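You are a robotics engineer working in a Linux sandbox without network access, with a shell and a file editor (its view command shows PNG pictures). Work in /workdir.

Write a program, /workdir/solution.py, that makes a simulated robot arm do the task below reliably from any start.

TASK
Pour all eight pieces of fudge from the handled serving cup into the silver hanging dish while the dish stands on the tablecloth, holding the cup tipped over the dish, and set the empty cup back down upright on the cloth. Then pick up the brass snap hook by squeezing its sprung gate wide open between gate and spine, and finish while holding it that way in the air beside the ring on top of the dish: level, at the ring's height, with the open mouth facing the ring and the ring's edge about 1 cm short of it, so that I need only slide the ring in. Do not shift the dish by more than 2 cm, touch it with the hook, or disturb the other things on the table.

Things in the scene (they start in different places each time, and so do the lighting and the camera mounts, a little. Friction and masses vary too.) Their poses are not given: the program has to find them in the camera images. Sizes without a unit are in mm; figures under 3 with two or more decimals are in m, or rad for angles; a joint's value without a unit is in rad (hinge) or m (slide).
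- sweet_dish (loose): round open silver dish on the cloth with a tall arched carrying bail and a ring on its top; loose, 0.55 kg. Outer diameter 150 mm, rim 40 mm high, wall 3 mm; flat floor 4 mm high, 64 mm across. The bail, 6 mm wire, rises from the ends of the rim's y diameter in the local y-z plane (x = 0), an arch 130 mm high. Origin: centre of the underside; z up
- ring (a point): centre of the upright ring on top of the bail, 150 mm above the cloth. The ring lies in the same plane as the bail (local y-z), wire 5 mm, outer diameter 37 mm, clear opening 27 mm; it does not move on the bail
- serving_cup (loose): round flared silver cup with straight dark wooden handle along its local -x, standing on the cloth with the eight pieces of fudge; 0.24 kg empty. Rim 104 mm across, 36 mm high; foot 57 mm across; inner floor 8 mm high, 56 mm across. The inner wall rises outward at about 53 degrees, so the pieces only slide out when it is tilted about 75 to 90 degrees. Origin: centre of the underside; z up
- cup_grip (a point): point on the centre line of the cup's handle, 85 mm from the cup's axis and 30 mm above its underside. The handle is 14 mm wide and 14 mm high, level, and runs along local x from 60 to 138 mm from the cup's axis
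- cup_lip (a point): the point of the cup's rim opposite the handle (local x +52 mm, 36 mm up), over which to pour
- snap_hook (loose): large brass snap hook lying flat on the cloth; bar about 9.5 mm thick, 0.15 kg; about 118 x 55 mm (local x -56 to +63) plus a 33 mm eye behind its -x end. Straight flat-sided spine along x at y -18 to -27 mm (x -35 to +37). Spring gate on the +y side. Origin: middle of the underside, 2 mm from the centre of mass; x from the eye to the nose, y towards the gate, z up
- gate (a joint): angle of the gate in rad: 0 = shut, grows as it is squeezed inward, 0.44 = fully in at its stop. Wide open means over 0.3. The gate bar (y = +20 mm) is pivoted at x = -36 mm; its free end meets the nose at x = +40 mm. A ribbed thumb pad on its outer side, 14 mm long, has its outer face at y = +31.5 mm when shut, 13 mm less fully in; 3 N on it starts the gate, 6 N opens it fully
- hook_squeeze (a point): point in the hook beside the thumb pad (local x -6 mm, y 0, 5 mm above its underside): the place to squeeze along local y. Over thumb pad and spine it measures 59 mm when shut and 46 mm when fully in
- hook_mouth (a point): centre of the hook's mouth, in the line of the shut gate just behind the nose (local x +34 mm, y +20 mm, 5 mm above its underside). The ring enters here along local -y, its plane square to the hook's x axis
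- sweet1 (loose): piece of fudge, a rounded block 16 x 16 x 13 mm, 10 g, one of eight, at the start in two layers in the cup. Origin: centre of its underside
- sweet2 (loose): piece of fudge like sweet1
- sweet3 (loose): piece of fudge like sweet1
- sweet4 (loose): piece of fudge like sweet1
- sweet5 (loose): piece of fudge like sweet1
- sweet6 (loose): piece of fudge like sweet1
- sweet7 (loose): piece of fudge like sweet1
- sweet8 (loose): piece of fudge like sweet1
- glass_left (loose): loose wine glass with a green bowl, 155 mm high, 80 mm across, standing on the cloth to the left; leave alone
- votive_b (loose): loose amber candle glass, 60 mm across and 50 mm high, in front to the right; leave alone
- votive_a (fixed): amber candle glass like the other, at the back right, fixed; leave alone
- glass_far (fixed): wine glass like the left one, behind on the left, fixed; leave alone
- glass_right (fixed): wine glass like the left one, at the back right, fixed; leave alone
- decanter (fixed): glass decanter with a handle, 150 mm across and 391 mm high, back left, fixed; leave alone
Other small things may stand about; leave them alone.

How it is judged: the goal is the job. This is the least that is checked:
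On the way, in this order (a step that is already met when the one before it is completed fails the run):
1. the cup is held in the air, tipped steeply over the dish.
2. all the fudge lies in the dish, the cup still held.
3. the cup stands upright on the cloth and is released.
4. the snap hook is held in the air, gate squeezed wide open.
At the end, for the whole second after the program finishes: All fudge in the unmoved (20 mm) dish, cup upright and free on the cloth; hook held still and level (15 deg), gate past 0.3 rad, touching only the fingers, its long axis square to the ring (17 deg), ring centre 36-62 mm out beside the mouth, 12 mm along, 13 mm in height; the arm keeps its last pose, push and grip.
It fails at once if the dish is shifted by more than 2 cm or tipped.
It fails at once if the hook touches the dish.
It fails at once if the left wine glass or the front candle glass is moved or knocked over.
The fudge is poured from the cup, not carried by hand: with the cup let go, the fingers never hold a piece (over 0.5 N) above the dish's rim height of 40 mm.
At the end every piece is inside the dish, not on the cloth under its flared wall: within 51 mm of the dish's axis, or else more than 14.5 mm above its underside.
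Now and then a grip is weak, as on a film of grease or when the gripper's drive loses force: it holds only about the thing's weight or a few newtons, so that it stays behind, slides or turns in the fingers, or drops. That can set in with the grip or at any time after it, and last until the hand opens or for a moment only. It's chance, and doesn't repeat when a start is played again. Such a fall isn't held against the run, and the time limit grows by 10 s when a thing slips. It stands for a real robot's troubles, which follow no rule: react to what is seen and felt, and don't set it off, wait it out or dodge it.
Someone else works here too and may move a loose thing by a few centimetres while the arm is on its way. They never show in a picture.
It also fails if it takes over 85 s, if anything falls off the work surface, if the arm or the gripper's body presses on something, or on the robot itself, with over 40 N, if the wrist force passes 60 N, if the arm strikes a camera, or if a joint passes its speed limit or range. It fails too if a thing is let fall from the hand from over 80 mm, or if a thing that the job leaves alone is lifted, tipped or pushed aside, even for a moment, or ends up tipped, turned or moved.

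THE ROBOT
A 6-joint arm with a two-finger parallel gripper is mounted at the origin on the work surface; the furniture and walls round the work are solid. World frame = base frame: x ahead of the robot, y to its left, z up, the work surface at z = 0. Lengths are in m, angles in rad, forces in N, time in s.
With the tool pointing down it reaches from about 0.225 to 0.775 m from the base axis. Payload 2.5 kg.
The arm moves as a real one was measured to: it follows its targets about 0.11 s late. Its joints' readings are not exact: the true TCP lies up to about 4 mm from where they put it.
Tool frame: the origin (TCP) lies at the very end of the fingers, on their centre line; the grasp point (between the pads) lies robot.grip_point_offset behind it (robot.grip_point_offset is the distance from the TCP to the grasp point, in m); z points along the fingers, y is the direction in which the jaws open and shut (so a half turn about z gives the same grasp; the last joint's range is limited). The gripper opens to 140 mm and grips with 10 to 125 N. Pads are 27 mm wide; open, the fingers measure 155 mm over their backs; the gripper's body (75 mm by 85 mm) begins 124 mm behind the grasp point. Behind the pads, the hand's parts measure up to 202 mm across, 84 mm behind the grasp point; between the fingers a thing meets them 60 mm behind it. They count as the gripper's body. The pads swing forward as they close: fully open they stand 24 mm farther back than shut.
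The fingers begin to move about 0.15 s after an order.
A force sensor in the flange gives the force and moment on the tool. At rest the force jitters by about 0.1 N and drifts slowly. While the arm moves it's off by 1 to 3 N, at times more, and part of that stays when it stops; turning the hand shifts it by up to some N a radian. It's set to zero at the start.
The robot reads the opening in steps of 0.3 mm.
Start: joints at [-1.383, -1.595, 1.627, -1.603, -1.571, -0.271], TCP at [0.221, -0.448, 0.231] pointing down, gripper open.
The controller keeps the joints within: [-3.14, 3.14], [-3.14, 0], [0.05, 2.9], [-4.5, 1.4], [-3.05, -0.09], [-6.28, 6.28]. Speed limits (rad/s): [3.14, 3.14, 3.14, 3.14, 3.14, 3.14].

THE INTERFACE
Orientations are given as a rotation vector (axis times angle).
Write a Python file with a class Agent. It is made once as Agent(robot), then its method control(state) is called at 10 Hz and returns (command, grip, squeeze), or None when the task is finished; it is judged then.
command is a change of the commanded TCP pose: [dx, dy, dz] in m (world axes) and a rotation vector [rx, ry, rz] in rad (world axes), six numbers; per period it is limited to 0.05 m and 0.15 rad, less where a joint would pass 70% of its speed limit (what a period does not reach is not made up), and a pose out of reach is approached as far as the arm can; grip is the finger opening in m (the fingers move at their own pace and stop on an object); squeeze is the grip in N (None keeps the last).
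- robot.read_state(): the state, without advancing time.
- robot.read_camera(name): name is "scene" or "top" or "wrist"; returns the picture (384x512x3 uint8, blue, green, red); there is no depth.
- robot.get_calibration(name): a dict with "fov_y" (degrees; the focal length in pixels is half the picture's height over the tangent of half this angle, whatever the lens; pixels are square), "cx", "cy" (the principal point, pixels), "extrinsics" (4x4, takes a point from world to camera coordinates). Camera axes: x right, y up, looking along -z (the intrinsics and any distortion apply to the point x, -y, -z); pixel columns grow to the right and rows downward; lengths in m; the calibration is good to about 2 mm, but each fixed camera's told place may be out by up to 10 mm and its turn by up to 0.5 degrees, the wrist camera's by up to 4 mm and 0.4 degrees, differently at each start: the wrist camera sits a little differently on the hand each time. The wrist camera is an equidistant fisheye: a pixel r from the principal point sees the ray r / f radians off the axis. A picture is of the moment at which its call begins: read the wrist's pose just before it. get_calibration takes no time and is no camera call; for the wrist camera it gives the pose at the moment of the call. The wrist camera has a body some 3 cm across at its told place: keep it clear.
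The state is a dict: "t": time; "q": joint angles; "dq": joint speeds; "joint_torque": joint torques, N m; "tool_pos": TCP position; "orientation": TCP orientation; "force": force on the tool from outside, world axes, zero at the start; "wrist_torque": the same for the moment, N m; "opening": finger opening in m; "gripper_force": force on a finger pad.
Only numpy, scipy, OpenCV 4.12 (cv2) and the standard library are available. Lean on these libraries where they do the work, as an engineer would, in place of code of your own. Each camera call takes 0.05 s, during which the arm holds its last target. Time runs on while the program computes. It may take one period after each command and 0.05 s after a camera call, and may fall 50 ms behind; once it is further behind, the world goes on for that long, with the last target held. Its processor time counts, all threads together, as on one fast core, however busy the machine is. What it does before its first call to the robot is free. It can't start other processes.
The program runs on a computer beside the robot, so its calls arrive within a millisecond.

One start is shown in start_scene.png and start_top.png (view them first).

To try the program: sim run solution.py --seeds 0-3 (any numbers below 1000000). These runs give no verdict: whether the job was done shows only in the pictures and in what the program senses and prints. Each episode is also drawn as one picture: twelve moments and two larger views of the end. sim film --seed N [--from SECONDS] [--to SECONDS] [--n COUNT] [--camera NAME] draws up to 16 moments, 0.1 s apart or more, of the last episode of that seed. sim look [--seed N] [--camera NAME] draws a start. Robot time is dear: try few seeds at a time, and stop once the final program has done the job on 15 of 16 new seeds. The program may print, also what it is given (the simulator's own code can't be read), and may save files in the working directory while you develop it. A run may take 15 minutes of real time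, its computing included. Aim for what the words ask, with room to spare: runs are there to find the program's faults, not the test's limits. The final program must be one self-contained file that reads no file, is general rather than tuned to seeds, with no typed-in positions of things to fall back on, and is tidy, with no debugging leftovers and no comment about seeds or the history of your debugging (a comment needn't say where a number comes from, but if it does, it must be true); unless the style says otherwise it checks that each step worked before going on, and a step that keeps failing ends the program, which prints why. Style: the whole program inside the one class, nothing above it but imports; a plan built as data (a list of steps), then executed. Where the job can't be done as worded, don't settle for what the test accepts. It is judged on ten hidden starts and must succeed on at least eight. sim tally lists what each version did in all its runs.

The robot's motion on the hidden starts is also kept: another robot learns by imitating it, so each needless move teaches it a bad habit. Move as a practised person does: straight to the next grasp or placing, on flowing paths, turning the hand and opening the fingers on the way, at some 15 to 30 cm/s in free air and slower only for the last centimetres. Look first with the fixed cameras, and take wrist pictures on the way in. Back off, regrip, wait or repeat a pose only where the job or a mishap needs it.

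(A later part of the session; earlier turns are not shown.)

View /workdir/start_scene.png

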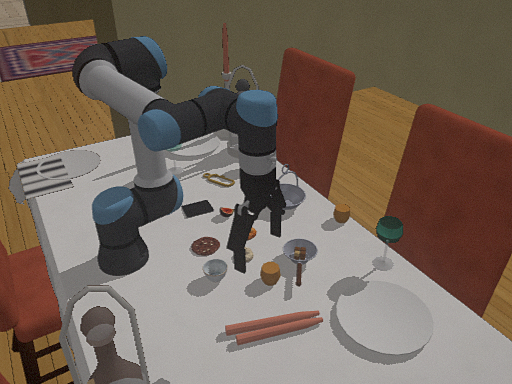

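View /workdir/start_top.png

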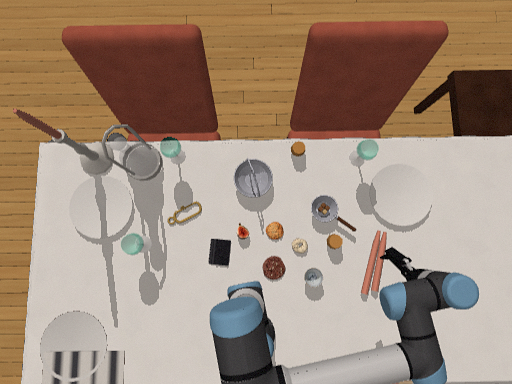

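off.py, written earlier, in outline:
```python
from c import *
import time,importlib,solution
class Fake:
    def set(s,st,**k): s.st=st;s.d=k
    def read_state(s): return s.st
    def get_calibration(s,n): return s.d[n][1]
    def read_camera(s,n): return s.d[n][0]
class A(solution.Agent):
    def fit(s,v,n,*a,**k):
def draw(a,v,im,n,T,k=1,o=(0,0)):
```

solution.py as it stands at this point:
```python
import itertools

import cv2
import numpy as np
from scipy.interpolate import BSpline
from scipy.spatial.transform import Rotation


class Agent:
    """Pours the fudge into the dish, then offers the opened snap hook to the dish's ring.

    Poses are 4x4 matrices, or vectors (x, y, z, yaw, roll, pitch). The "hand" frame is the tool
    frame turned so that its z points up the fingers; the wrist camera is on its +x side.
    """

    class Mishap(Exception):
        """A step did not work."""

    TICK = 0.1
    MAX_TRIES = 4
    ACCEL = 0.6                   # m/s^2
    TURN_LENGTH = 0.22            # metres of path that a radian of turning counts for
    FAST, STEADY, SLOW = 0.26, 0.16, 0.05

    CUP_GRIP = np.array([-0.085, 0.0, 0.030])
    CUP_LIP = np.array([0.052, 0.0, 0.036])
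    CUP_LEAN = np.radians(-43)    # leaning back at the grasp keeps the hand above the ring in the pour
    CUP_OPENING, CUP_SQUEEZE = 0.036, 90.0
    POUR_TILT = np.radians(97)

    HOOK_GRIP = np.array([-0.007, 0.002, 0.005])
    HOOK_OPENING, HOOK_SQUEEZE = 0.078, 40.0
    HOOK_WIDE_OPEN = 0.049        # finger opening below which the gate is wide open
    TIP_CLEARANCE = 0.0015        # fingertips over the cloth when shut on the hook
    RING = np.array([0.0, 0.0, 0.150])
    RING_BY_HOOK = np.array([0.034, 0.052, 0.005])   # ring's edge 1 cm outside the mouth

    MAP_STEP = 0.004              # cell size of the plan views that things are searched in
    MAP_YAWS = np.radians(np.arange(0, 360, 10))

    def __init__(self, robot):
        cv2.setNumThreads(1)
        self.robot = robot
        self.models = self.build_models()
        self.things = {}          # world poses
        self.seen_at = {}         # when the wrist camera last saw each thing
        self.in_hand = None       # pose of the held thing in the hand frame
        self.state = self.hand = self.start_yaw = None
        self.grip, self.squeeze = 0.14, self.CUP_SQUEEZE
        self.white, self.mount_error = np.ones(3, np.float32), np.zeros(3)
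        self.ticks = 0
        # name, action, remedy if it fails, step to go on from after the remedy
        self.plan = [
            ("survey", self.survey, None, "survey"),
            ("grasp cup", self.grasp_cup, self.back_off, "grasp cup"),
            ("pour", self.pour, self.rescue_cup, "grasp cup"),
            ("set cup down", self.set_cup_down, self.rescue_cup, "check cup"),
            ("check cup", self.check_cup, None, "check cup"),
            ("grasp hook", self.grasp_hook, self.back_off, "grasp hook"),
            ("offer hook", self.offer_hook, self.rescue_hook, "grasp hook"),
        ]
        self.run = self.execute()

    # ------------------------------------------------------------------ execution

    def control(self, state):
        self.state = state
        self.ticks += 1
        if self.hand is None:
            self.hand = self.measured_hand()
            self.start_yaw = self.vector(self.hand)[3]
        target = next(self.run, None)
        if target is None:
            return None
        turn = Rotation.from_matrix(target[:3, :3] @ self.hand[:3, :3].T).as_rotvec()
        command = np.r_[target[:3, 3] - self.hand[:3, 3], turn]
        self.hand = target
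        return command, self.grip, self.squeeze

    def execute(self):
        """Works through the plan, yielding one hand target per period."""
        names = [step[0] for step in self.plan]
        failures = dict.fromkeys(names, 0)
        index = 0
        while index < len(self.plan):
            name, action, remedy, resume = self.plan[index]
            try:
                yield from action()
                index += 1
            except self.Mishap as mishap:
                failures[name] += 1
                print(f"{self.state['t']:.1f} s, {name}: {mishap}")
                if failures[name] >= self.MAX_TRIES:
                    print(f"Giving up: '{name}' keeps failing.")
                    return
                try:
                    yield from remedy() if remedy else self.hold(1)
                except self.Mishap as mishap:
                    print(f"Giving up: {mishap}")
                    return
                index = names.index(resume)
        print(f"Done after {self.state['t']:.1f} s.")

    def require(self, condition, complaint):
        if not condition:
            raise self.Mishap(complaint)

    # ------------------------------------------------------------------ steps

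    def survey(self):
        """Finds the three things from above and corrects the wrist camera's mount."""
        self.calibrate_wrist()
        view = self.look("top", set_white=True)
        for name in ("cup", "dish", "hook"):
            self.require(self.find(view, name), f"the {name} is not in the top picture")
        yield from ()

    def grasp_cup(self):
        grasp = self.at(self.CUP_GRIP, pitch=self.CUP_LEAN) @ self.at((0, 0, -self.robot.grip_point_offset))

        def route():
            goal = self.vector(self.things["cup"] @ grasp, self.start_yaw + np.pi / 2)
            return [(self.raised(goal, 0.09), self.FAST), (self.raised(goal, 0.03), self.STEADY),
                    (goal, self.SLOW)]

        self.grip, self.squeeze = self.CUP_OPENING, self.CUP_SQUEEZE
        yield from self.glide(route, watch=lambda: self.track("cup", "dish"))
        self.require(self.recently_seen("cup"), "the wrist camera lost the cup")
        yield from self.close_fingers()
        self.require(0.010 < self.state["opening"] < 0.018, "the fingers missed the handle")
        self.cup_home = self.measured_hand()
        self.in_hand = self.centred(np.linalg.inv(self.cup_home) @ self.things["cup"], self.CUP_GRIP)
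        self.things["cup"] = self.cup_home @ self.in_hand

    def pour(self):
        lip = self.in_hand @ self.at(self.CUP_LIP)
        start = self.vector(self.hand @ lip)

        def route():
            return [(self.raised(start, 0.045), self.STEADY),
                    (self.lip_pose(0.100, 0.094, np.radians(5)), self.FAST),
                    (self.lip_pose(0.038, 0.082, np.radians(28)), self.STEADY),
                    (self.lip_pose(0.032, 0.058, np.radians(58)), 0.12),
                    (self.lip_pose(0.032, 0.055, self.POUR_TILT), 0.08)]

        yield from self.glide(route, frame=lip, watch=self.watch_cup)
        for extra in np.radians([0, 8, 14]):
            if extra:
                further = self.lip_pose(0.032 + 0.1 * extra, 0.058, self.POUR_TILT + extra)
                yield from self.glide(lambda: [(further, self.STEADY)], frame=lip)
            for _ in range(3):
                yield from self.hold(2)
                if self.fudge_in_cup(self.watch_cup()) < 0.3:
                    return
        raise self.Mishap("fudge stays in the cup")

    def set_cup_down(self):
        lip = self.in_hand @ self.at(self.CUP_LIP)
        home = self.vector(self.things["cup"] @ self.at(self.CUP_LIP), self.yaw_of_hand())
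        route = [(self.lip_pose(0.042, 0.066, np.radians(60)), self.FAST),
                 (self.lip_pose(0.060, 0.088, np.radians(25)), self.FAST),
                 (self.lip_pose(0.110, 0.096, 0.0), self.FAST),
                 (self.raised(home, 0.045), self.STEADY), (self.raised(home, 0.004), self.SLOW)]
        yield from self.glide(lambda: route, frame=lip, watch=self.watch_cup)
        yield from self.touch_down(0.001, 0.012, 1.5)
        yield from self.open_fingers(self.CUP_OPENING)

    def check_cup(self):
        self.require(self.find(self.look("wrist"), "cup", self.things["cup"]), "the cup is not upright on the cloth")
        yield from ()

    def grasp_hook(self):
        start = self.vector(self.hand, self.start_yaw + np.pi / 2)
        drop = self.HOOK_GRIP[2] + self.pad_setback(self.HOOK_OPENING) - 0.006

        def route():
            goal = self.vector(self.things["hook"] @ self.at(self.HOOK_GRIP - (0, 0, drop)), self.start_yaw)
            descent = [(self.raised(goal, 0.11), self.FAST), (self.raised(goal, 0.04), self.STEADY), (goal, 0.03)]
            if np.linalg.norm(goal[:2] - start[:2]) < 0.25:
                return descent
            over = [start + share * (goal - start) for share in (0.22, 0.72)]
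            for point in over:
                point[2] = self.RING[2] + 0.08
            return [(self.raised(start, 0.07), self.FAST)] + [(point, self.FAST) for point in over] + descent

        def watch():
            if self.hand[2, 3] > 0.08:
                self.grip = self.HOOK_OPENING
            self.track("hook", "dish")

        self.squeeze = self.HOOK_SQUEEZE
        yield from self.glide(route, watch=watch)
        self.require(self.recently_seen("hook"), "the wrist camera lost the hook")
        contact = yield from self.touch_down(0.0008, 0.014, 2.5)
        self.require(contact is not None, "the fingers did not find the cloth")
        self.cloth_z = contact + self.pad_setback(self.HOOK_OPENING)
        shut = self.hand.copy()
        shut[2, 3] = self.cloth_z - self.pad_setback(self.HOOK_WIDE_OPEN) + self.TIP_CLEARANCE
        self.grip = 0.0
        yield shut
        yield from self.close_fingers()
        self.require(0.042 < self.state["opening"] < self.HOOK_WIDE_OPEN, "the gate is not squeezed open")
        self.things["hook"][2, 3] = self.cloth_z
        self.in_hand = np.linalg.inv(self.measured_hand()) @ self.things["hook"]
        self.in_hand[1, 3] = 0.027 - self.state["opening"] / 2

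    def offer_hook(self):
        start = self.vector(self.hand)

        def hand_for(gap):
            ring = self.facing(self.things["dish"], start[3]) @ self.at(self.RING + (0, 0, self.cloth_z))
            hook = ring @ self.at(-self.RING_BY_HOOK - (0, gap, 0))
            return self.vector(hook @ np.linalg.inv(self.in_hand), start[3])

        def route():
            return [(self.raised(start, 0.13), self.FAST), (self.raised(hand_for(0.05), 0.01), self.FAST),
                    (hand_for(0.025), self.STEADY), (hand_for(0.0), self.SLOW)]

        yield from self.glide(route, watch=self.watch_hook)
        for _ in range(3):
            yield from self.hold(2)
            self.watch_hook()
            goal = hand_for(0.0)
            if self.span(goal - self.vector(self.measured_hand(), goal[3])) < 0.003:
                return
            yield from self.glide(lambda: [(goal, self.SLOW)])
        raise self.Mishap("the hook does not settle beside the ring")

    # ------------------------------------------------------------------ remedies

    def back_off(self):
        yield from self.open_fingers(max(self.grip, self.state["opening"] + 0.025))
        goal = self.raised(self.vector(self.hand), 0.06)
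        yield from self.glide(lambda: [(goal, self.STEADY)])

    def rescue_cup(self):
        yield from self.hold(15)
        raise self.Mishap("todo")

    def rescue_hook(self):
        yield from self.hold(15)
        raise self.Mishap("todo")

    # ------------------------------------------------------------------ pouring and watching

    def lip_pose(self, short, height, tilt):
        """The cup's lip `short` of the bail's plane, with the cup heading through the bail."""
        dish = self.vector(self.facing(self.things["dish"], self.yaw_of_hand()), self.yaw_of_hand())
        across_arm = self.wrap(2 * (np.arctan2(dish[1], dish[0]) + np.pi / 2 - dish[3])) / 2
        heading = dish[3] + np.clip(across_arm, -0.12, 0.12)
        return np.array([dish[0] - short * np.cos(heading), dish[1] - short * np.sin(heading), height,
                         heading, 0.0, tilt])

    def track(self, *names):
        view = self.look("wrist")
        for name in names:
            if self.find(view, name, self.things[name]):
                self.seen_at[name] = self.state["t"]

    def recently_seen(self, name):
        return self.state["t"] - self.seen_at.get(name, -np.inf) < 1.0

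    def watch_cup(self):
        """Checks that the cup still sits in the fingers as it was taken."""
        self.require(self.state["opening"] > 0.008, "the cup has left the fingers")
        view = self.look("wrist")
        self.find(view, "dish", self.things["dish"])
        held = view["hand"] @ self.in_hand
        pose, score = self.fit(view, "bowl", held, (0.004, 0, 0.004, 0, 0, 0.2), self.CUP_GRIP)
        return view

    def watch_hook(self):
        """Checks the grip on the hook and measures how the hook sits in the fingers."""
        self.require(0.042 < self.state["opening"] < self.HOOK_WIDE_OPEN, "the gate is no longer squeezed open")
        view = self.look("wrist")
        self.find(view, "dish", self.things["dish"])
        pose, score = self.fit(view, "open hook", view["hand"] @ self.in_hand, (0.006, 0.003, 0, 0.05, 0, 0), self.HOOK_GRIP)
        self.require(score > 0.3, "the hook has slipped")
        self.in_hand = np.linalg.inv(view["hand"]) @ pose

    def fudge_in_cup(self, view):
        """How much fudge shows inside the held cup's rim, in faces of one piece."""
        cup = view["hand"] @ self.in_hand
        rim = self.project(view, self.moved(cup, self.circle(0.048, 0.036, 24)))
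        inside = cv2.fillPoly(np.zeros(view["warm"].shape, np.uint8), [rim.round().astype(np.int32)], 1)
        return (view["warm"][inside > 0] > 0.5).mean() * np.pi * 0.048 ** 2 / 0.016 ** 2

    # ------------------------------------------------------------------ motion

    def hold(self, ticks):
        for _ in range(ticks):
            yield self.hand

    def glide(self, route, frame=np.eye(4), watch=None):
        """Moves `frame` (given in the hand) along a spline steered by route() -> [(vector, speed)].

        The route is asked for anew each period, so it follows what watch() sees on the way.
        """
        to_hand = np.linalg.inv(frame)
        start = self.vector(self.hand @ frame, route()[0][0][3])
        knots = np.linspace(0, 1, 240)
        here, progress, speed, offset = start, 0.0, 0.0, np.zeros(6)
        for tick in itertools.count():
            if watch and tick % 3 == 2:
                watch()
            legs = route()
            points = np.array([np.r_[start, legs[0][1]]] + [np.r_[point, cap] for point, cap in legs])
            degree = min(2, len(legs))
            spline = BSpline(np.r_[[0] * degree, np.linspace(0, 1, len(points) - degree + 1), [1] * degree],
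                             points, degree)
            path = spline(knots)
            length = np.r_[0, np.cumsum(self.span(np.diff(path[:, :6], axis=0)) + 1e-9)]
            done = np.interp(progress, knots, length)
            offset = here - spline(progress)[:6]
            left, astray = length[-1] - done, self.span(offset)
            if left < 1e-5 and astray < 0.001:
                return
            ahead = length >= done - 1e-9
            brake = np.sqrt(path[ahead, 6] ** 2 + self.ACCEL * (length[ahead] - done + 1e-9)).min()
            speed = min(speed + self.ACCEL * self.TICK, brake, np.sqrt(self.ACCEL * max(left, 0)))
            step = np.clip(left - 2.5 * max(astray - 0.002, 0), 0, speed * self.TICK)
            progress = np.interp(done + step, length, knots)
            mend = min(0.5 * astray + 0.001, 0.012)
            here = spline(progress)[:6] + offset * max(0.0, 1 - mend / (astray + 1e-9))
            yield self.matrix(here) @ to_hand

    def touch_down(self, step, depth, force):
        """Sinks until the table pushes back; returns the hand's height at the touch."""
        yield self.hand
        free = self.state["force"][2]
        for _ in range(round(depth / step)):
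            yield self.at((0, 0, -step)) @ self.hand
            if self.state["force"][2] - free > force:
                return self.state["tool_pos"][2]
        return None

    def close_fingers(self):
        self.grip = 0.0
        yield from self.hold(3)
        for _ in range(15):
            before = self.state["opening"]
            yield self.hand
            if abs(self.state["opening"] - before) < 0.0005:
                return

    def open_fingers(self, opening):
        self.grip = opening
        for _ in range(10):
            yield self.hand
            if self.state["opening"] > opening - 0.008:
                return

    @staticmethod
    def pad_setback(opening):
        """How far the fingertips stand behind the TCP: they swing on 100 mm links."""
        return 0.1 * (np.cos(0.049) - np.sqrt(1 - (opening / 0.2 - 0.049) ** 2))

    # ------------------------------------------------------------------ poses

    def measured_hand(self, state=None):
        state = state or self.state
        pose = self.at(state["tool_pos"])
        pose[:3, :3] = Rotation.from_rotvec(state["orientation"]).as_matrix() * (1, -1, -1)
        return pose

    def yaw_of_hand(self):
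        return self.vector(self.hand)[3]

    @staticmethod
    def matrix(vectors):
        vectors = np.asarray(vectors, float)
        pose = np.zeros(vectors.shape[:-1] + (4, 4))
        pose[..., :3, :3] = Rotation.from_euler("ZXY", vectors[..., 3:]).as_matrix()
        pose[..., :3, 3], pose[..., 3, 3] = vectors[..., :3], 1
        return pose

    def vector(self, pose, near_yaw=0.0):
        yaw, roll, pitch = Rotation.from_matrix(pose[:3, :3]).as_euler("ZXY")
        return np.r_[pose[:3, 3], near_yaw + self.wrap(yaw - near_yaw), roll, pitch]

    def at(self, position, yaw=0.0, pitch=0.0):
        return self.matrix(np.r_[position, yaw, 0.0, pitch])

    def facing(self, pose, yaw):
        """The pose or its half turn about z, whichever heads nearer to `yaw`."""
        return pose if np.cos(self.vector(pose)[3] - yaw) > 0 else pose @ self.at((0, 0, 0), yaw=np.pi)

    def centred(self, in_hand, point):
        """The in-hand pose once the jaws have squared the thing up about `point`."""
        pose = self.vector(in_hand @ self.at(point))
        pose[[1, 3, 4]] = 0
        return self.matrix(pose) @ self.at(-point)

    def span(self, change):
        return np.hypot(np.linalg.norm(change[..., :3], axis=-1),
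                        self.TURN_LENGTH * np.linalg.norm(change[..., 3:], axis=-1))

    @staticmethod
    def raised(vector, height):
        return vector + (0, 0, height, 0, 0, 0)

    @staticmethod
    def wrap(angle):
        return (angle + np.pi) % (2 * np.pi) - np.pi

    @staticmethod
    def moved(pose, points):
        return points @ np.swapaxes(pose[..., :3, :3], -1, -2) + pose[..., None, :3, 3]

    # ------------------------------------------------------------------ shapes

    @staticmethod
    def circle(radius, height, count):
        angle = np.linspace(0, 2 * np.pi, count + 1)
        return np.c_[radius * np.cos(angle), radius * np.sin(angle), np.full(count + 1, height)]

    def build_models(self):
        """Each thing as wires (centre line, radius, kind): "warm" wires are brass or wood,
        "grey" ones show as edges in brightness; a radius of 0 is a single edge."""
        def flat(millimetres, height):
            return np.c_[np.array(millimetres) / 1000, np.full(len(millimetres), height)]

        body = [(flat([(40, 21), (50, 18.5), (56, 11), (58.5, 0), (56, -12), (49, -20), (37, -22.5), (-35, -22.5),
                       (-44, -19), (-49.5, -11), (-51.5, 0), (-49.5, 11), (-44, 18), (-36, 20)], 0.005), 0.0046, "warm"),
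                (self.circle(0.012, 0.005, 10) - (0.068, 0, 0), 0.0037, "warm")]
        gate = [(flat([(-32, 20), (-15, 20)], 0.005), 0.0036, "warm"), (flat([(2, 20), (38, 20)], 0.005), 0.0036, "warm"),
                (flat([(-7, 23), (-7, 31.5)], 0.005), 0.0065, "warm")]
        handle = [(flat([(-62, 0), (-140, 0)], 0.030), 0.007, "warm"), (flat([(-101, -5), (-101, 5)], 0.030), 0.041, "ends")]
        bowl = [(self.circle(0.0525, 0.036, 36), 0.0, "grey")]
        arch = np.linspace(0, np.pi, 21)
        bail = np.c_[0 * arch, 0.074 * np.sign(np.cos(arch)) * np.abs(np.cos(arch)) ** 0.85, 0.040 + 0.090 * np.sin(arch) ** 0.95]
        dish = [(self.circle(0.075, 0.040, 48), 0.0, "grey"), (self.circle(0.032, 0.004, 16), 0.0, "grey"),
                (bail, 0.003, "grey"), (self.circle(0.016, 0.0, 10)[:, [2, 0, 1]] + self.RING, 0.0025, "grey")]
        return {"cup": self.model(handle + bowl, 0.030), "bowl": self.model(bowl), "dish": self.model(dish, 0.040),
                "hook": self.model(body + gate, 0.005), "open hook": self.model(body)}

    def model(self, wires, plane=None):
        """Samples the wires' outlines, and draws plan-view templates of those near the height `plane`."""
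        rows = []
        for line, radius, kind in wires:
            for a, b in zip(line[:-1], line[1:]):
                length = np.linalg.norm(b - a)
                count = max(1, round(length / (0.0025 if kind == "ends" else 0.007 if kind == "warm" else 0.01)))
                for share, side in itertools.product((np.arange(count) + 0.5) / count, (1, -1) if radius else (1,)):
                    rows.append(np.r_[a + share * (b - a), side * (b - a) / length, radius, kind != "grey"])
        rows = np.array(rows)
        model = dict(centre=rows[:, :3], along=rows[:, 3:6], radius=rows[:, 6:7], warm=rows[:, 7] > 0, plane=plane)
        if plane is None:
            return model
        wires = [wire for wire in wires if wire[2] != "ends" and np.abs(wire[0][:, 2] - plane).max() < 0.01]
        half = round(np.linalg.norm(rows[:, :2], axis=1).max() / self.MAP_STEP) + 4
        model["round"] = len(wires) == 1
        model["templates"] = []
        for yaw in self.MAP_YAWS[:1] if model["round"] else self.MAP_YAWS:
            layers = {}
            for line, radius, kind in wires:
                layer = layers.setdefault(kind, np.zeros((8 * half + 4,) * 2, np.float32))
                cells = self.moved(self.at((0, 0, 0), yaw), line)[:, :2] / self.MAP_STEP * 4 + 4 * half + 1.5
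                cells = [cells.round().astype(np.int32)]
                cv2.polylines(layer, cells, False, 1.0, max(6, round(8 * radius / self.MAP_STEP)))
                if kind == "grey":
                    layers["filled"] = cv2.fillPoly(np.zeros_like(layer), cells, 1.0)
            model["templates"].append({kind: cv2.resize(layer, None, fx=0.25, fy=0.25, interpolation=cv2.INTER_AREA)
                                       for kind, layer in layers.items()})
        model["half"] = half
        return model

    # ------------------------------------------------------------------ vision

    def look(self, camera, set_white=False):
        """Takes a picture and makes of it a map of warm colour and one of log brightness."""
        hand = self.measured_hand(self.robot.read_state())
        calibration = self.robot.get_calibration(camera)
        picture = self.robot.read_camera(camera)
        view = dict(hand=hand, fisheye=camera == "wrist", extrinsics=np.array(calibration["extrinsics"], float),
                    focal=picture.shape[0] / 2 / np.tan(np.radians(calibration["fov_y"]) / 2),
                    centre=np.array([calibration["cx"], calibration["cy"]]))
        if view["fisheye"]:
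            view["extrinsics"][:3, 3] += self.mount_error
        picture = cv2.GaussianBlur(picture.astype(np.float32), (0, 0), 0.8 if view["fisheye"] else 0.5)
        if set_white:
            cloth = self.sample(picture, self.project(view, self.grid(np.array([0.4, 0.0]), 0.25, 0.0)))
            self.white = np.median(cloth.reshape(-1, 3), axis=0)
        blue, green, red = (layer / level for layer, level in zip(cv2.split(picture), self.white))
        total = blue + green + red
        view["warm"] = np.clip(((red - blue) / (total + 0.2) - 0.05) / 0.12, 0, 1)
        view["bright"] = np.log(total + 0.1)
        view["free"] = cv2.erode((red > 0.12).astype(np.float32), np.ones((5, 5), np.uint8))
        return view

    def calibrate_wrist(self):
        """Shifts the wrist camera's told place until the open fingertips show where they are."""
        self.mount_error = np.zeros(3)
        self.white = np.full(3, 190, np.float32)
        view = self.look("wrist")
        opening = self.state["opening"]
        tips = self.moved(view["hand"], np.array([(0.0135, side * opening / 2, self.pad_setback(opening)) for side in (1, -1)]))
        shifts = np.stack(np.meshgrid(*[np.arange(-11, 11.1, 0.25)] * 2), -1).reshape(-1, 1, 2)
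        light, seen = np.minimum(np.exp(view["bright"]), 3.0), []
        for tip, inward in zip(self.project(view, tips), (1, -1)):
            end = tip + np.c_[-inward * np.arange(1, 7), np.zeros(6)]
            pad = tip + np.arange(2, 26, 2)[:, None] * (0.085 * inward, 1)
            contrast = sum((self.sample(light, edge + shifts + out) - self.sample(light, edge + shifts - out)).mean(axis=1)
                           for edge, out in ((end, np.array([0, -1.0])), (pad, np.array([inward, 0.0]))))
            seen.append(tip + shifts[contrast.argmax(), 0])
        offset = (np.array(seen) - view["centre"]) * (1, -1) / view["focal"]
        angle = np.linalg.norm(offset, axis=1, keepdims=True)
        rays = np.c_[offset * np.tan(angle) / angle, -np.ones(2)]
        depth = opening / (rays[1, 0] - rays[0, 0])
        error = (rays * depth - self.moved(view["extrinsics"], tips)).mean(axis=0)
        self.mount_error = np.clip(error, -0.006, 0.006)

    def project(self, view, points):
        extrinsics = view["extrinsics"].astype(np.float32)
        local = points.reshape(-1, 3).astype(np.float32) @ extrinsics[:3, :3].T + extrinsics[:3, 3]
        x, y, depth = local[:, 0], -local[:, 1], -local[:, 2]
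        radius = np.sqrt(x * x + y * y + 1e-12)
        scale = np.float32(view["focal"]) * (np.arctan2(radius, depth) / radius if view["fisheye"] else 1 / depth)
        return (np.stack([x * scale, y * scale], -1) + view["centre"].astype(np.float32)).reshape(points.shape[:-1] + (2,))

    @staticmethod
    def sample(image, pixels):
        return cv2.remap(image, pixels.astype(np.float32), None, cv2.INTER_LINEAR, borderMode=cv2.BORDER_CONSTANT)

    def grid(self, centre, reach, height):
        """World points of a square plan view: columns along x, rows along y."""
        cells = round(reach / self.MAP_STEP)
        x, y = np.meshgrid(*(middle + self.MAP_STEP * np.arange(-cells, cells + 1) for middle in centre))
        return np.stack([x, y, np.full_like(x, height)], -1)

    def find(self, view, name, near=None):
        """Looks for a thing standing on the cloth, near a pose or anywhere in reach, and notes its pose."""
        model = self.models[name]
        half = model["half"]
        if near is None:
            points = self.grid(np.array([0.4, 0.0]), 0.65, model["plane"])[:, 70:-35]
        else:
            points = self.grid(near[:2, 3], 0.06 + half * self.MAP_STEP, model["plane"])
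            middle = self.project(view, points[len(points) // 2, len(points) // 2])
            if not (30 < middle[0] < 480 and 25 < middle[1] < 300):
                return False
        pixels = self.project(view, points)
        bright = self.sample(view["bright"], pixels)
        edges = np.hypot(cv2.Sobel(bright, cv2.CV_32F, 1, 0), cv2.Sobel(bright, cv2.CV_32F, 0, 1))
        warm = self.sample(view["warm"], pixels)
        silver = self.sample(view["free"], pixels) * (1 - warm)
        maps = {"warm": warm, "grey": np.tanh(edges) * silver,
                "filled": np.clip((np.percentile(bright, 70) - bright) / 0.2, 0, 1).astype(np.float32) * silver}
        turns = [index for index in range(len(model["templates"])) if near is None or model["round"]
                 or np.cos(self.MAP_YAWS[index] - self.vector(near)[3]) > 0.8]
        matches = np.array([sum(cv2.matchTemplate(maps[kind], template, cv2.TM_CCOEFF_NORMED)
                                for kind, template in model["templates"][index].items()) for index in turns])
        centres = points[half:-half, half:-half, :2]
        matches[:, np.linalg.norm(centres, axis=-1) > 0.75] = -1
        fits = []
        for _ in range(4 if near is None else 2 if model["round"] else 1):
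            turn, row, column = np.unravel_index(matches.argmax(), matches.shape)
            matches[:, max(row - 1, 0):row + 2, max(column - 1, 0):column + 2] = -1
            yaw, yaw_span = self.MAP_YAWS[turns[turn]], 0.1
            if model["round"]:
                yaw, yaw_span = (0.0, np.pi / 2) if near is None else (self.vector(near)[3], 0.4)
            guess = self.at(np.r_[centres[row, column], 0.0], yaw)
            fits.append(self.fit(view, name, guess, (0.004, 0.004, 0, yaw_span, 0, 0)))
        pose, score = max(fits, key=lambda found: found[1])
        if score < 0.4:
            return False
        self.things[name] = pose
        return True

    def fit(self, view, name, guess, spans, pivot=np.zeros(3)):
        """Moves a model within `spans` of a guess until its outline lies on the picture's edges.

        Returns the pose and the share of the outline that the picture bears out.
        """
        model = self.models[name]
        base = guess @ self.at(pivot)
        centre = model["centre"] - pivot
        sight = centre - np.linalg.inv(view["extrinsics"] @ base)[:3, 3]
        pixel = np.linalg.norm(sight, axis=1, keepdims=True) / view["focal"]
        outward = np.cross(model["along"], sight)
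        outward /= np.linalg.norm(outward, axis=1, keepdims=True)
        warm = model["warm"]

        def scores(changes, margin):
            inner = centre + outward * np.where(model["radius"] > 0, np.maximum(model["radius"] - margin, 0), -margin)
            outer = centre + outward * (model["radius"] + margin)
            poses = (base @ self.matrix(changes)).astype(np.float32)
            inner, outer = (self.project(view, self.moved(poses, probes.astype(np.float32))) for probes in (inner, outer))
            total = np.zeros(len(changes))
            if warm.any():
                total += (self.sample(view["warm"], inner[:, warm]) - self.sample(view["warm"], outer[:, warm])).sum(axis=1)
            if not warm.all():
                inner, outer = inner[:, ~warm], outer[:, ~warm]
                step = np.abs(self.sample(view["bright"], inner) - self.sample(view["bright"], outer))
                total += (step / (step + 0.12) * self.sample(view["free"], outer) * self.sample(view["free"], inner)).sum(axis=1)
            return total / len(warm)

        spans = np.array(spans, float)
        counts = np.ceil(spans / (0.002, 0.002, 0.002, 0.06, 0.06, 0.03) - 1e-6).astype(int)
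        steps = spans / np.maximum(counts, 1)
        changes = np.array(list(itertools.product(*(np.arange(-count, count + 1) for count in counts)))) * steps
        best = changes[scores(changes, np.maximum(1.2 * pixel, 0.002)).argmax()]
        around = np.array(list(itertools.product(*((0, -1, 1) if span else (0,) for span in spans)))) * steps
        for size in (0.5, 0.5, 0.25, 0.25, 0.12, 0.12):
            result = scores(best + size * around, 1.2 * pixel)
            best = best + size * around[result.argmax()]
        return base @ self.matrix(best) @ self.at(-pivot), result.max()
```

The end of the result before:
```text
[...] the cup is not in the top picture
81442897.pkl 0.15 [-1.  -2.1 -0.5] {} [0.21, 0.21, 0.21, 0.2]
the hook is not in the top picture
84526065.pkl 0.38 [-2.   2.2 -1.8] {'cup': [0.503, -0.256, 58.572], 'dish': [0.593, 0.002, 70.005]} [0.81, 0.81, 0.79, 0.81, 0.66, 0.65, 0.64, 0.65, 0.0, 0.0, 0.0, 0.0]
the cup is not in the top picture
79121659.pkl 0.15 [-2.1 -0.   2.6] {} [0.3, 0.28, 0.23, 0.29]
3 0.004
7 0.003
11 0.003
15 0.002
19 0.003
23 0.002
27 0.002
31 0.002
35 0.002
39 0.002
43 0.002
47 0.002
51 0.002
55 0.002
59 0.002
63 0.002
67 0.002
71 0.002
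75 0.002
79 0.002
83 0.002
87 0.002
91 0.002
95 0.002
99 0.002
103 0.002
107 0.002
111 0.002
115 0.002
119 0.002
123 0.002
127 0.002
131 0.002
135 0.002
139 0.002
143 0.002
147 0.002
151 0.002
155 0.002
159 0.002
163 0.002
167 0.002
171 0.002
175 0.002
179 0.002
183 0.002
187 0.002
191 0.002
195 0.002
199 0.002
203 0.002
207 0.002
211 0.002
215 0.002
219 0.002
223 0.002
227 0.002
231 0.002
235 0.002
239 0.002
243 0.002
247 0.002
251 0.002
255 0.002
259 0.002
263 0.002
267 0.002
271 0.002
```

```bash
cd /workdir; python3 - <<'E'
s=open('solution.py').read()
s=s.replace('''        turns = [index''','''        dither = 0.3 * (np.indices(warm.shape).sum(axis=0) % 2).astype(np.float32)   # blank areas must not correlate
        maps = {kind: layer + dither for kind, layer in maps.items()}
        turns = [index''')
open('solution.py','w').write(s)
E
OMP_NUM_THREADS=1 OPENBLAS_NUM_THREADS=1 python3 off.py | sed 's/| cup[^|]*//'
```

```text
71369033.pkl 0.38 [-0.8 -0.7  3.5] {'cup': [0.305, 0.132, 121.758], 'dish': [0.578, -0.025, 82.506], 'hook': [0.517, 0.236, -68.573]} [0.44, 0.44, 0.39, 0.44, 0.61, 0.61, 0.6, 0.6, 0.81, 0.63, 0.81, 0.27]
71941351.pkl 0.45 [-2.8 -0.   2. ] {'cup': [0.491, -0.222, 87.142], 'dish': [0.582, 0.048, 77.906], 'hook': [0.532, 0.267, -102.5]} [0.81, 0.78, 0.81, 0.8, 0.69, 0.68, 0.68, 0.67, 0.91, 0.68, 0.26, 0.26]
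76660217.pkl 0.43 [-4.6 -1.3  1. ] {'cup': [0.477, -0.242, 70.721], 'dish': [0.566, 0.067, -73.772], 'hook': [0.498, 0.244, -87.858]} [0.76, 0.76, 0.75, 0.76, 0.62, 0.62, 0.62, 0.57, 0.89, 0.67, 0.31, 0.3]
79121659.pkl 0.35 [-2.1 -0.   2.6] {'cup': [0.469, -0.269, 57.483], 'dish': [0.546, -0.037, -87.073], 'hook': [0.524, 0.23, -89.634]} [0.83, 0.83, 0.78, 0.83, 0.73, 0.73, 0.73, 0.68, 0.89, 0.89, 0.25, 0.28]
80230942.pkl 0.35 [-1.  -1.9  1.8] {'cup': [0.535, -0.222, 83.215], 'dish': [0.59, -0.031, 72.505], 'hook': [0.511, 0.305, -119.293]} [0.84, 0.84, 0.84, 0.36, 0.64, 0.59, 0.6, 0.64, 0.9, 0.89, 0.28, 0.68]
81012111.pkl 0.35 [-0.9  3.6  0.1] {'cup': [0.462, -0.26, 52.496], 'dish': [0.593, 0.038, 88.34], 'hook': [0.455, 0.308, -105.338]} [0.78, 0.74, 0.78, 0.75, 0.68, 0.68, 0.68, 0.67, 0.9, 0.67, 0.28, 0.28]
81442897.pkl 0.36 [-1.  -2.1 -0.5] {'cup': [0.522, -0.234, 52.869], 'dish': [0.566, -0.025, 76.272], 'hook': [0.487, 0.286, -109.292]} [0.86, 0.84, 0.65, 0.44, 0.66, 0.52, 0.66, 0.51, 0.88, 0.88, 0.3, 0.25]
84526065.pkl 0.41 [-2.   2.2 -1.8] {'cup': [0.503, -0.256, 58.572], 'dish': [0.593, 0.002, 70.005], 'hook': [0.53, 0.274, -92.155]} [0.81, 0.81, 0.81, 0.81, 0.66, 0.65, 0.64, 0.65, 0.91, 0.91, 0.7, 0.28]
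79121659.pkl 0.41 [-2.1 -0.   2.6] {'cup': [0.469, -0.269, 57.483], 'dish': [0.546, -0.037, -87.073], 'hook': [0.524, 0.23, -89.634]} [0.83, 0.83, 0.78, 0.83, 0.73, 0.73, 0.73, 0.68, 0.89, 0.89, 0.25, 0.28]
3 0.006 
7 0.005 
11 0.005 
15 0.008 
19 0.005 | dish 0.73 [543.5 -33.1 -88.7] 0.050
23 0.008 | dish 0.49 [542.5 -32.4 -87.1] 0.055
27 0.006 | dish 0.50 [543.1 -33.6 -89.5] 0.050
31 0.008 | dish 0.52 [542.9 -33.1 -88.7] 0.053
35 0.005 | dish 0.52 [543.2 -33.1 -89.1] 0.046
39 0.006 | dish 0.49 [544.3 -32.1 -90.3] 0.054
43 0.007 | dish 0.46 [544.2 -31.6 -90.3] 0.046
47 0.005 
51 0.005 | dish 0.45 [544.2 -30.8 -90.8] 0.044
55 0.005 | dish 0.51 [542.9 -33.3 -89.1] 0.044
59 0.005 | dish 0.70 [544.3 -32.7 -89.5] 0.044
63 0.005 | dish 0.74 [544.6 -33.  -88.3] 0.043 | hook 0.86 [521.  239.  -88.9] 0.021
67 0.005 | dish 0.72 [544.1 -33.5 -87.5] 0.044 | hook 0.86 [521.2 238.5 -88.9] 0.021
71 0.004 | dish 0.73 [544.6 -33.2 -88.3] 0.044 | hook 0.88 [521.2 239.5 -88.9] 0.021
75 0.005 | dish 0.73 [544.6 -33.2 -88.7] 0.044 | hook 0.88 [521.  238.  -89.3] 0.021
79 0.005 | dish 0.70 [544.8 -32.  -89.2] 0.045
83 0.007 | dish 0.66 [545.  -32.5 -87.1] 0.045
87 0.005 | dish 0.57 [542.5 -31.9 -86.7] 0.052
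91 0.005 | dish 0.48 [544.  -31.8 -87.1] 0.055
95 0.006 | dish 0.48 [543.2 -31.4 -87.5] 0.054
99 0.006 | dish 0.52 [544.  -31.6 -88.4] 0.052
103 0.006 | dish 0.54 [544.5 -30.8 -88.4] 0.049
107 0.006 
111 0.007 
115 0.006 
119 0.005 | dish 0.58 [544.2 -30.3 -88.4] 0.047
123 0.005 | dish 0.51 [543.7 -31.6 -87.1] 0.046
127 0.005 | dish 0.47 [542.  -31.9 -86.3] 0.046
131 0.005 | dish 0.67 [543.7 -30.3 -87.6] 0.045
135 0.006 | dish 0.66 [544.4 -30.3 -86.7] 0.045
139 0.005 | dish 0.63 [544.9 -30.3 -87.6] 0.047 | hook 0.91 [520.8 238.5 -88.6] 0.022
143 0.005 | dish 0.62 [543.5 -30.7 -81. ] 0.045 | hook 0.91 [521.3 238.2 -88.6] 0.021
147 0.005 | dish 0.65 [545.2 -29.5 -86.7] 0.046 | hook 0.91 [521.8 238.  -88.6] 0.023
151 0.006 | dish 0.65 [545.7 -30.4 -84.7] 0.053 | hook 0.50 [509.8 259.2 -89.3] 0.024
155 0.005 | dish 0.44 [544.4 -24.3 -83.9] 0.060 | hook 0.89 [509.8 258.7 -88.6] 0.023
159 0.006 | hook 0.88 [510.  258.7 -88.6] 0.022
163 0.006 | hook 0.88 [510.2 258.7 -88.6] 0.022
167 0.005 | hook 0.87 [510.2 258.5 -88.6] 0.022
171 0.003 | hook 0.85 [510.  258.5 -88.6] 0.022
175 0.007 | hook 0.80 [510.2 258.2 -88.6] 0.022
179 0.004 | hook 0.78 [510.2 258.2 -88.6] 0.020
183 0.006 | hook 0.78 [510.  258.5 -88.6] 0.016
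187 0.006 | hook 0.69 [509.7 258.5 -88.6] 0.021
191 0.004 | hook 0.49 [509.  259.2 -88.9] 0.024
195 0.005 | hook 0.43 [509.  259.2 -88.9] 0.023
199 0.006 | hook 0.43 [508.7 259.  -88.9] 0.026
203 0.005 | hook 0.42 [508.7 259.  -88.9] 0.023
207 0.006 | hook 0.41 [509.  259.  -88.9] 0.024
211 0.006 | hook 0.42 [509.  259.  -88.9] 0.025
215 0.006 | hook 0.41 [508.5 259.  -88.2] 0.024
219 0.006 | hook 0.41 [508.5 259.  -88.6] 0.023
223 0.006 | hook 0.41 [508.5 259.  -88.2] 0.019
227 0.006 | hook 0.42 [509.2 259.2 -89.3] 0.022
231 0.005 | hook 0.66 [509.2 259.2 -88.9] 0.023
235 0.005 | hook 0.74 [509.2 259.  -88.2] 0.023
239 0.005 | hook 0.72 [509.5 259.  -88.6] 0.023
243 0.007 | hook 0.45 [509.2 259.2 -88.6] 0.022
247 0.004 | dish 0.67 [545.1 -30.  -87.9] 0.043 | hook 0.59 [509.2 258.7 -88.6] 0.020
251 0.005 | dish 0.66 [543.8 -29.5 -88.4] 0.043 | hook 0.77 [509.  258.2 -88.2] 0.021
255 0.005 | dish 0.66 [543.2 -32.3 -86.7] 0.042
259 0.005 | dish 0.59 [544.2 -32.5 -85.9] 0.042
263 0.005 | dish 0.59 [544.  -32.8 -85.5] 0.043
267 0.005 | dish 0.58 [543.  -32.6 -87.5] 0.040
271 0.004 | dish 0.58 [542.7 -32.9 -87.5] 0.043
```

```bash
cd /workdir; cat > v6.py <<'E'
from off import *
out=[]
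for f in sorted(glob.glob('data/start_*'))[:8:2]:
    a,r,d=start(f);v=a.look('top')
    p=a.project(v,a.grid(np.array([.45,-.1]),.25,.03));b=a.sample(v['bright'],p)
    im=a.sample(d['top'][0],p).astype('f4')/a.white
    ch=(im[...,2]-im[...,0])/(im.sum(-1)+.2)
    e=np.tanh(np.hypot(cv2.Sobel(b,5,1,0),cv2.Sobel(b,5,0,1)))
    out.append(cv2.resize(np.hstack([a.sample(v['warm'],p),np.clip(ch*5+.3,0,1),e,np.clip((np.percentile(b,70)-b)/.2,0,1)])*255,None,fx=3,fy=3,interpolation=0))
cv2.imwrite('pics/a.png',np.vstack(out))
E
python3 v6.py
```

View /workdir/pics/a.png

```text
71369033.pkl 1.18 [-0.8 -0.7  3.5] {'cup': [0.305, 0.132, 121.758], 'dish': [0.578, -0.025, 82.506], 'hook': [0.517, 0.236, -68.573]} [0.44, 0.44, 0.39, 0.44, 0.61, 0.61, 0.6, 0.6, 0.81, 0.63, 0.81, 0.27]
76660217.pkl 1.13 [-4.6 -1.3  1. ] {'cup': [0.477, -0.242, 70.721], 'dish': [0.566, 0.067, -73.772], 'hook': [0.498, 0.244, -87.858]} [0.76, 0.76, 0.75, 0.76, 0.62, 0.62, 0.62, 0.57, 0.89, 0.67, 0.31, 0.3]
80230942.pkl 1.13 [-1.  -1.9  1.8] {'cup': [0.535, -0.222, 83.215], 'dish': [0.59, -0.031, 72.505], 'hook': [0.511, 0.305, -119.293]} [0.84, 0.84, 0.84, 0.36, 0.64, 0.59, 0.6, 0.64, 0.9, 0.89, 0.28, 0.68]
81442897.pkl 1.23 [-1.  -2.1 -0.5] {'cup': [0.522, -0.234, 52.869], 'dish': [0.566, -0.025, 76.272], 'hook': [0.487, 0.286, -109.292]} [0.86, 0.84, 0.65, 0.44, 0.66, 0.52, 0.66, 0.51, 0.88, 0.88, 0.3, 0.25]
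[ WARN:0@2.179] global loadsave.cpp:1063 imwrite_ Unsupported depth image for selected encoder is fallbacked to CV_8U.
```

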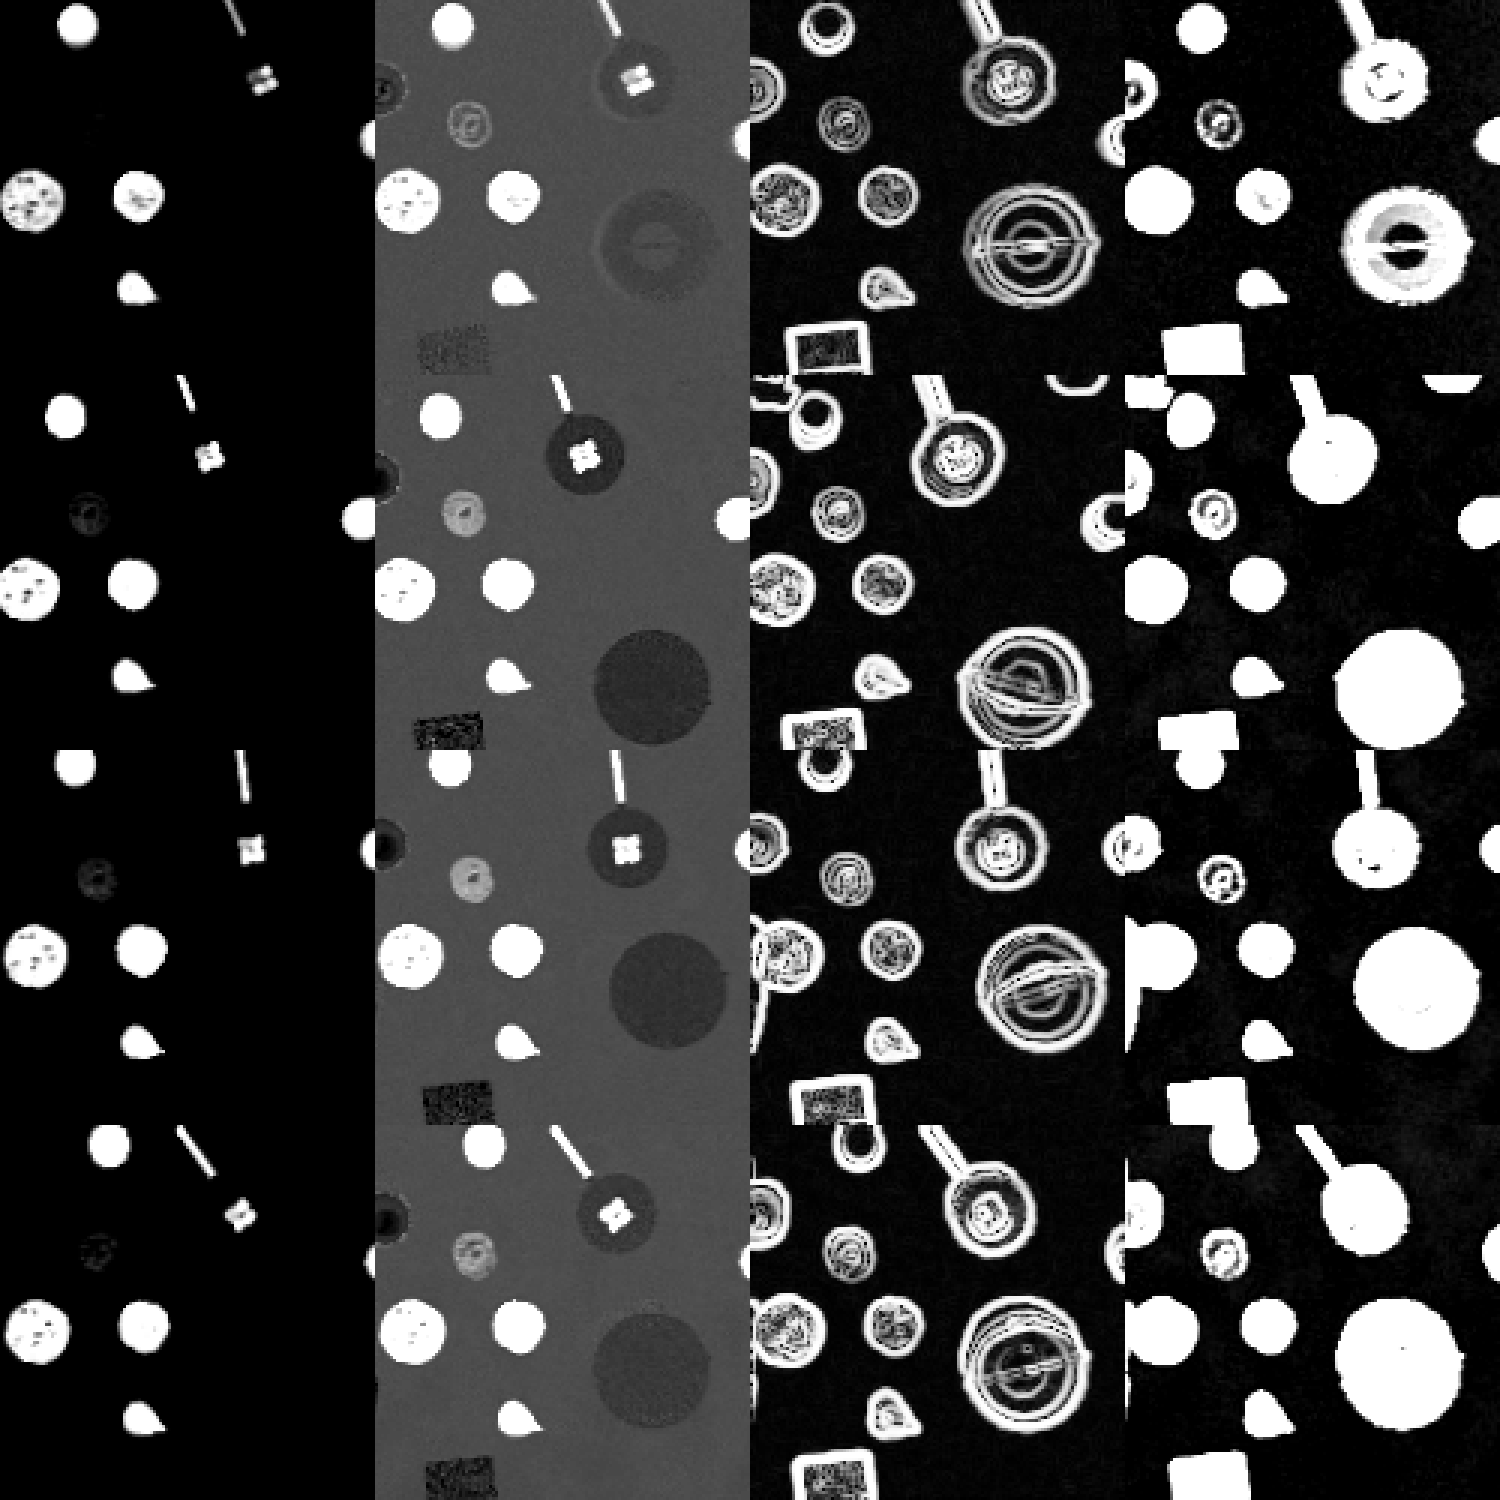

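```bash
cd /workdir; python3 - <<'E'
s=open('solution.py').read()
s=s.replace("- 0.05) / 0.12, 0, 1)","- 0.04) / 0.08, 0, 1)")
s=s.replace('''np.array([sum(cv2.matchTemplate(maps[kind], template, cv2.TM_CCOEFF_NORMED)
                                for kind, template in model["templates"][index].items()) for index in turns])''','''np.array([np.prod([np.maximum(cv2.matchTemplate(maps[kind], template, cv2.TM_CCOEFF_NORMED), 0)
                                     for kind, template in model["templates"][index].items()], axis=0) for index in turns])''')
s=s.replace('''range(4 if near is None else 2 if model["round"] else 1)''','''range(3 if near is None else 1)''')
s=s.replace('''max(row - 1, 0):row + 2, max(column - 1, 0):column + 2]''','''max(row - 4, 0):row + 5, max(column - 4, 0):column + 5]''')
s=s.replace("(0.004, 0.004, 0, yaw_span","(0.006, 0.006, 0, yaw_span")
s=s.replace('''self.model(handle + bowl, 0.030)''','''self.model(handle + bowl, 0.030, [(self.circle(0.008, 0.030, 8), 0.008, "warm")])''')
s=s.replace("def model(self, wires, plane=None):","def model(self, wires, plane=None, contents=()):")
s=s.replace('''        wires = [wire for wire in wires if wire[2]''','''        wires = [wire for wire in (*wires, *contents) if wire[2]''')
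open('solution.py','w').write(s)
E
OMP_NUM_THREADS=1 OPENBLAS_NUM_THREADS=1 python3 off.py | sed 's/| hook[^|]*//' | awk 'NR<10||NR%3==0'
cat > devtail.py <<'E'


import pickle, time
_Base = Agent
class Agent(_Base):
    def __init__(s, robot):
        s.log=[]; s.pics=[]; s.t0=time.process_time()
        outer=s
        class R:
            grip_point_offset=robot.grip_point_offset
            def read_state(_): outer.ls=robot.read_state(); return outer.ls
            def get_calibration(_,n): outer.lc=robot.get_calibration(n); return outer.lc
            def read_camera(_,n):
                im=robot.read_camera(n); outer.pics.append(dict(name=n,im=im,cal=outer.lc,st=outer.ls,fits=[],in_hand=outer.in_hand)); return im
        super().__init__(R())
    def fit(s,v,n,*a,**k):
        r=super().fit(v,n,*a,**k); s.pics[-1]['fits'].append((n,r[0],r[1],np.linalg.inv(v['hand'])@r[0])); return r
    def control(s,st):
        t=time.process_time()
        try: out=super().control(st)
        except Exception:
            import traceback; print(traceback.format_exc()); out=None
        g=s.run; names=[]
        while g is not None and hasattr(g,'gi_code'): names.append(g.gi_code.co_name); g=g.gi_yieldfrom
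        s.log.append(dict(st=st,hand=s.hand,grip=s.grip,step='/'.join(names[1:]),cpu=time.process_time()-t,things={k:v.copy() for k,v in s.things.items()}))
        if out is None or st['t']>83:
            k=int(s.pics[0]['im'].astype(np.int64).sum())
            print('log',k,'mount',(s.mount_error*1000).round(1),'cloth',round(getattr(s,'cloth_z',0)*1000,1),'cpu',np.sort([e['cpu'] for e in s.log])[-3:].round(3))
            pickle.dump(dict(log=s.log,pics=s.pics,white=s.white,mount=s.mount_error),open(f'/workdir/data/run_{k}.pkl','wb'))
            return None
        return out
E
cat > go.sh <<'E'
cat solution.py devtail.py > dev.py; sim run dev.py --seeds $1
E
sh go.sh 3
```

```text
71369033.pkl 0.68 [-0.8 -0.7  3.5] {'cup': [0.548, -0.246, 66.796], 'dish': [0.578, -0.025, 82.506], 'hook': [0.517, 0.237, -70.721]} [0.71, 0.45, 0.45, 0.61, 0.54, 0.3, 0.91, 0.27, 0.3]
71941351.pkl 0.67 [-2.8 -0.   2. ] {'cup': [0.491, -0.222, 87.142], 'dish': [0.582, 0.048, 77.906], 'hook': [0.532, 0.268, -102.529]} [0.82, 0.51, 0.76, 0.69, 0.6, 0.32, 0.93, 0.24, 0.24]
76660217.pkl 0.67 [-4.6 -1.3  1. ] {'cup': [0.477, -0.242, 70.721], 'dish': [0.566, 0.067, -73.772], 'hook': [0.498, 0.244, -87.858]} [0.79, 0.67, 0.58, 0.62, 0.56, 0.36, 0.93, 0.27, 0.24]
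79121659.pkl 0.65 [-2.1 -0.   2.6] {'cup': [0.467, -0.265, 59.632], 'dish': [0.547, -0.037, -86.673], 'hook': [0.524, 0.231, -89.634]} [0.85, 0.75, 0.41, 0.73, 0.43, 0.41, 0.92, 0.28, 0.25]
80230942.pkl 0.64 [-1.  -1.9  1.8] {'cup': [0.536, -0.221, 82.871], 'dish': [0.59, -0.031, 72.505], 'hook': [0.512, 0.305, -119.293]} [0.86, 0.36, 0.56, 0.64, 0.42, 0.14, 0.93, 0.25, 0.25]
81012111.pkl 0.66 [-0.9  3.6  0.1] {'cup': [0.462, -0.26, 52.525], 'dish': [0.593, 0.038, 88.34], 'hook': [0.455, 0.308, -105.367]} [0.79, 0.68, 0.6, 0.68, 0.34, 0.27, 0.93, 0.24, 0.23]
81442897.pkl 0.66 [-1.  -2.1 -0.5] {'cup': [0.522, -0.233, 52.869], 'dish': [0.566, -0.025, 76.272], 'hook': [0.487, 0.286, -109.292]} [0.86, 0.44, 0.65, 0.66, 0.52, 0.28, 0.92, 0.29, 0.25]
84526065.pkl 0.61 [-2.   2.2 -1.8] {'cup': [0.503, -0.256, 58.572], 'dish': [0.593, 0.002, 70.005], 'hook': [0.53, 0.274, -91.812]} [0.83, 0.41, 0.73, 0.66, 0.47, 0.34, 0.94, 0.24, 0.43]
79121659.pkl 0.63 [-2.1 -0.   2.6] {'cup': [0.467, -0.265, 59.632], 'dish': [0.547, -0.037, -86.673], 'hook': [0.524, 0.231, -89.634]} [0.85, 0.75, 0.41, 0.73, 0.43, 0.41, 0.92, 0.28, 0.25]
11 0.004 | cup 0.81 [ 464.8 -256.4   58.9] 0.033
23 0.004 | cup 0.76 [ 465.5 -257.2   58.9] 0.033 | dish 0.49 [542.6 -32.5 -87.1] 0.029
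35 0.004 | cup 0.73 [ 465.6 -258.    58.9] 0.035 | dish 0.52 [543.2 -33.2 -89.1] 0.029
47 0.004 | cup 0.71 [ 466.8 -255.1   59.3] 0.034
59 0.004 | cup 0.32 [ 467.  -255.6   59.3] 0.032 | dish 0.70 [544.2 -32.9 -89.6] 0.029
71 0.004 | dish 0.73 [544.5 -33.2 -88.3] 0.031 
83 0.004 | cup 0.21 [ 480.2 -229.7   60. ] 0.033 | dish 0.66 [545.  -32.5 -87.1] 0.029
95 0.004 | cup 0.23 [ 468.6 -253.9   56.8] 0.033 | dish 0.48 [543.5 -31.6 -87.5] 0.030
107 0.004 | cup 0.62 [ 464.7 -257.    59.3] 0.033
119 0.004 | cup 0.71 [ 467.  -253.    58.9] 0.034 | dish 0.58 [544.2 -30.3 -88.3] 0.031
131 0.004 | cup 0.29 [ 468.  -252.6   42.8] 0.035 | dish 0.67 [543.9 -30.2 -87.5] 0.030
143 0.004 | cup 0.73 [ 468.2 -252.8   58.9] 0.032 | dish 0.62 [542.9 -29.5 -79.3] 0.029 
155 0.004 | dish 0.43 [544.3 -24.3 -77.3] 0.030 
167 0.004 
179 0.004 
191 0.004 
203 0.004 
215 0.004 
227 0.004 
239 0.004 
251 0.004 | dish 0.66 [545.2 -29.4 -88.4] 0.029 
263 0.004 | dish 0.59 [543.8 -32.7 -85.5] 0.029
seed 3: ran (24.14 s, 0.44 s of it while the program computed)
  peaks (forces smoothed over 0.04 s; joint_speed as a share of its limit): {'wrist_N': 12.88, 'joint_speed': 0.55}; upsets: ['snap_hook was moved 25 mm at 16.1 s']
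  printed:
    Done after 22.7 s.
    log 76291241 mount [-2.1 -0.   2.6] cloth -2.6 cpu [0.071 0.073 0.543]
seed 3 drawn, picture: /workdir/pics/film_10_3.png
1 run
```

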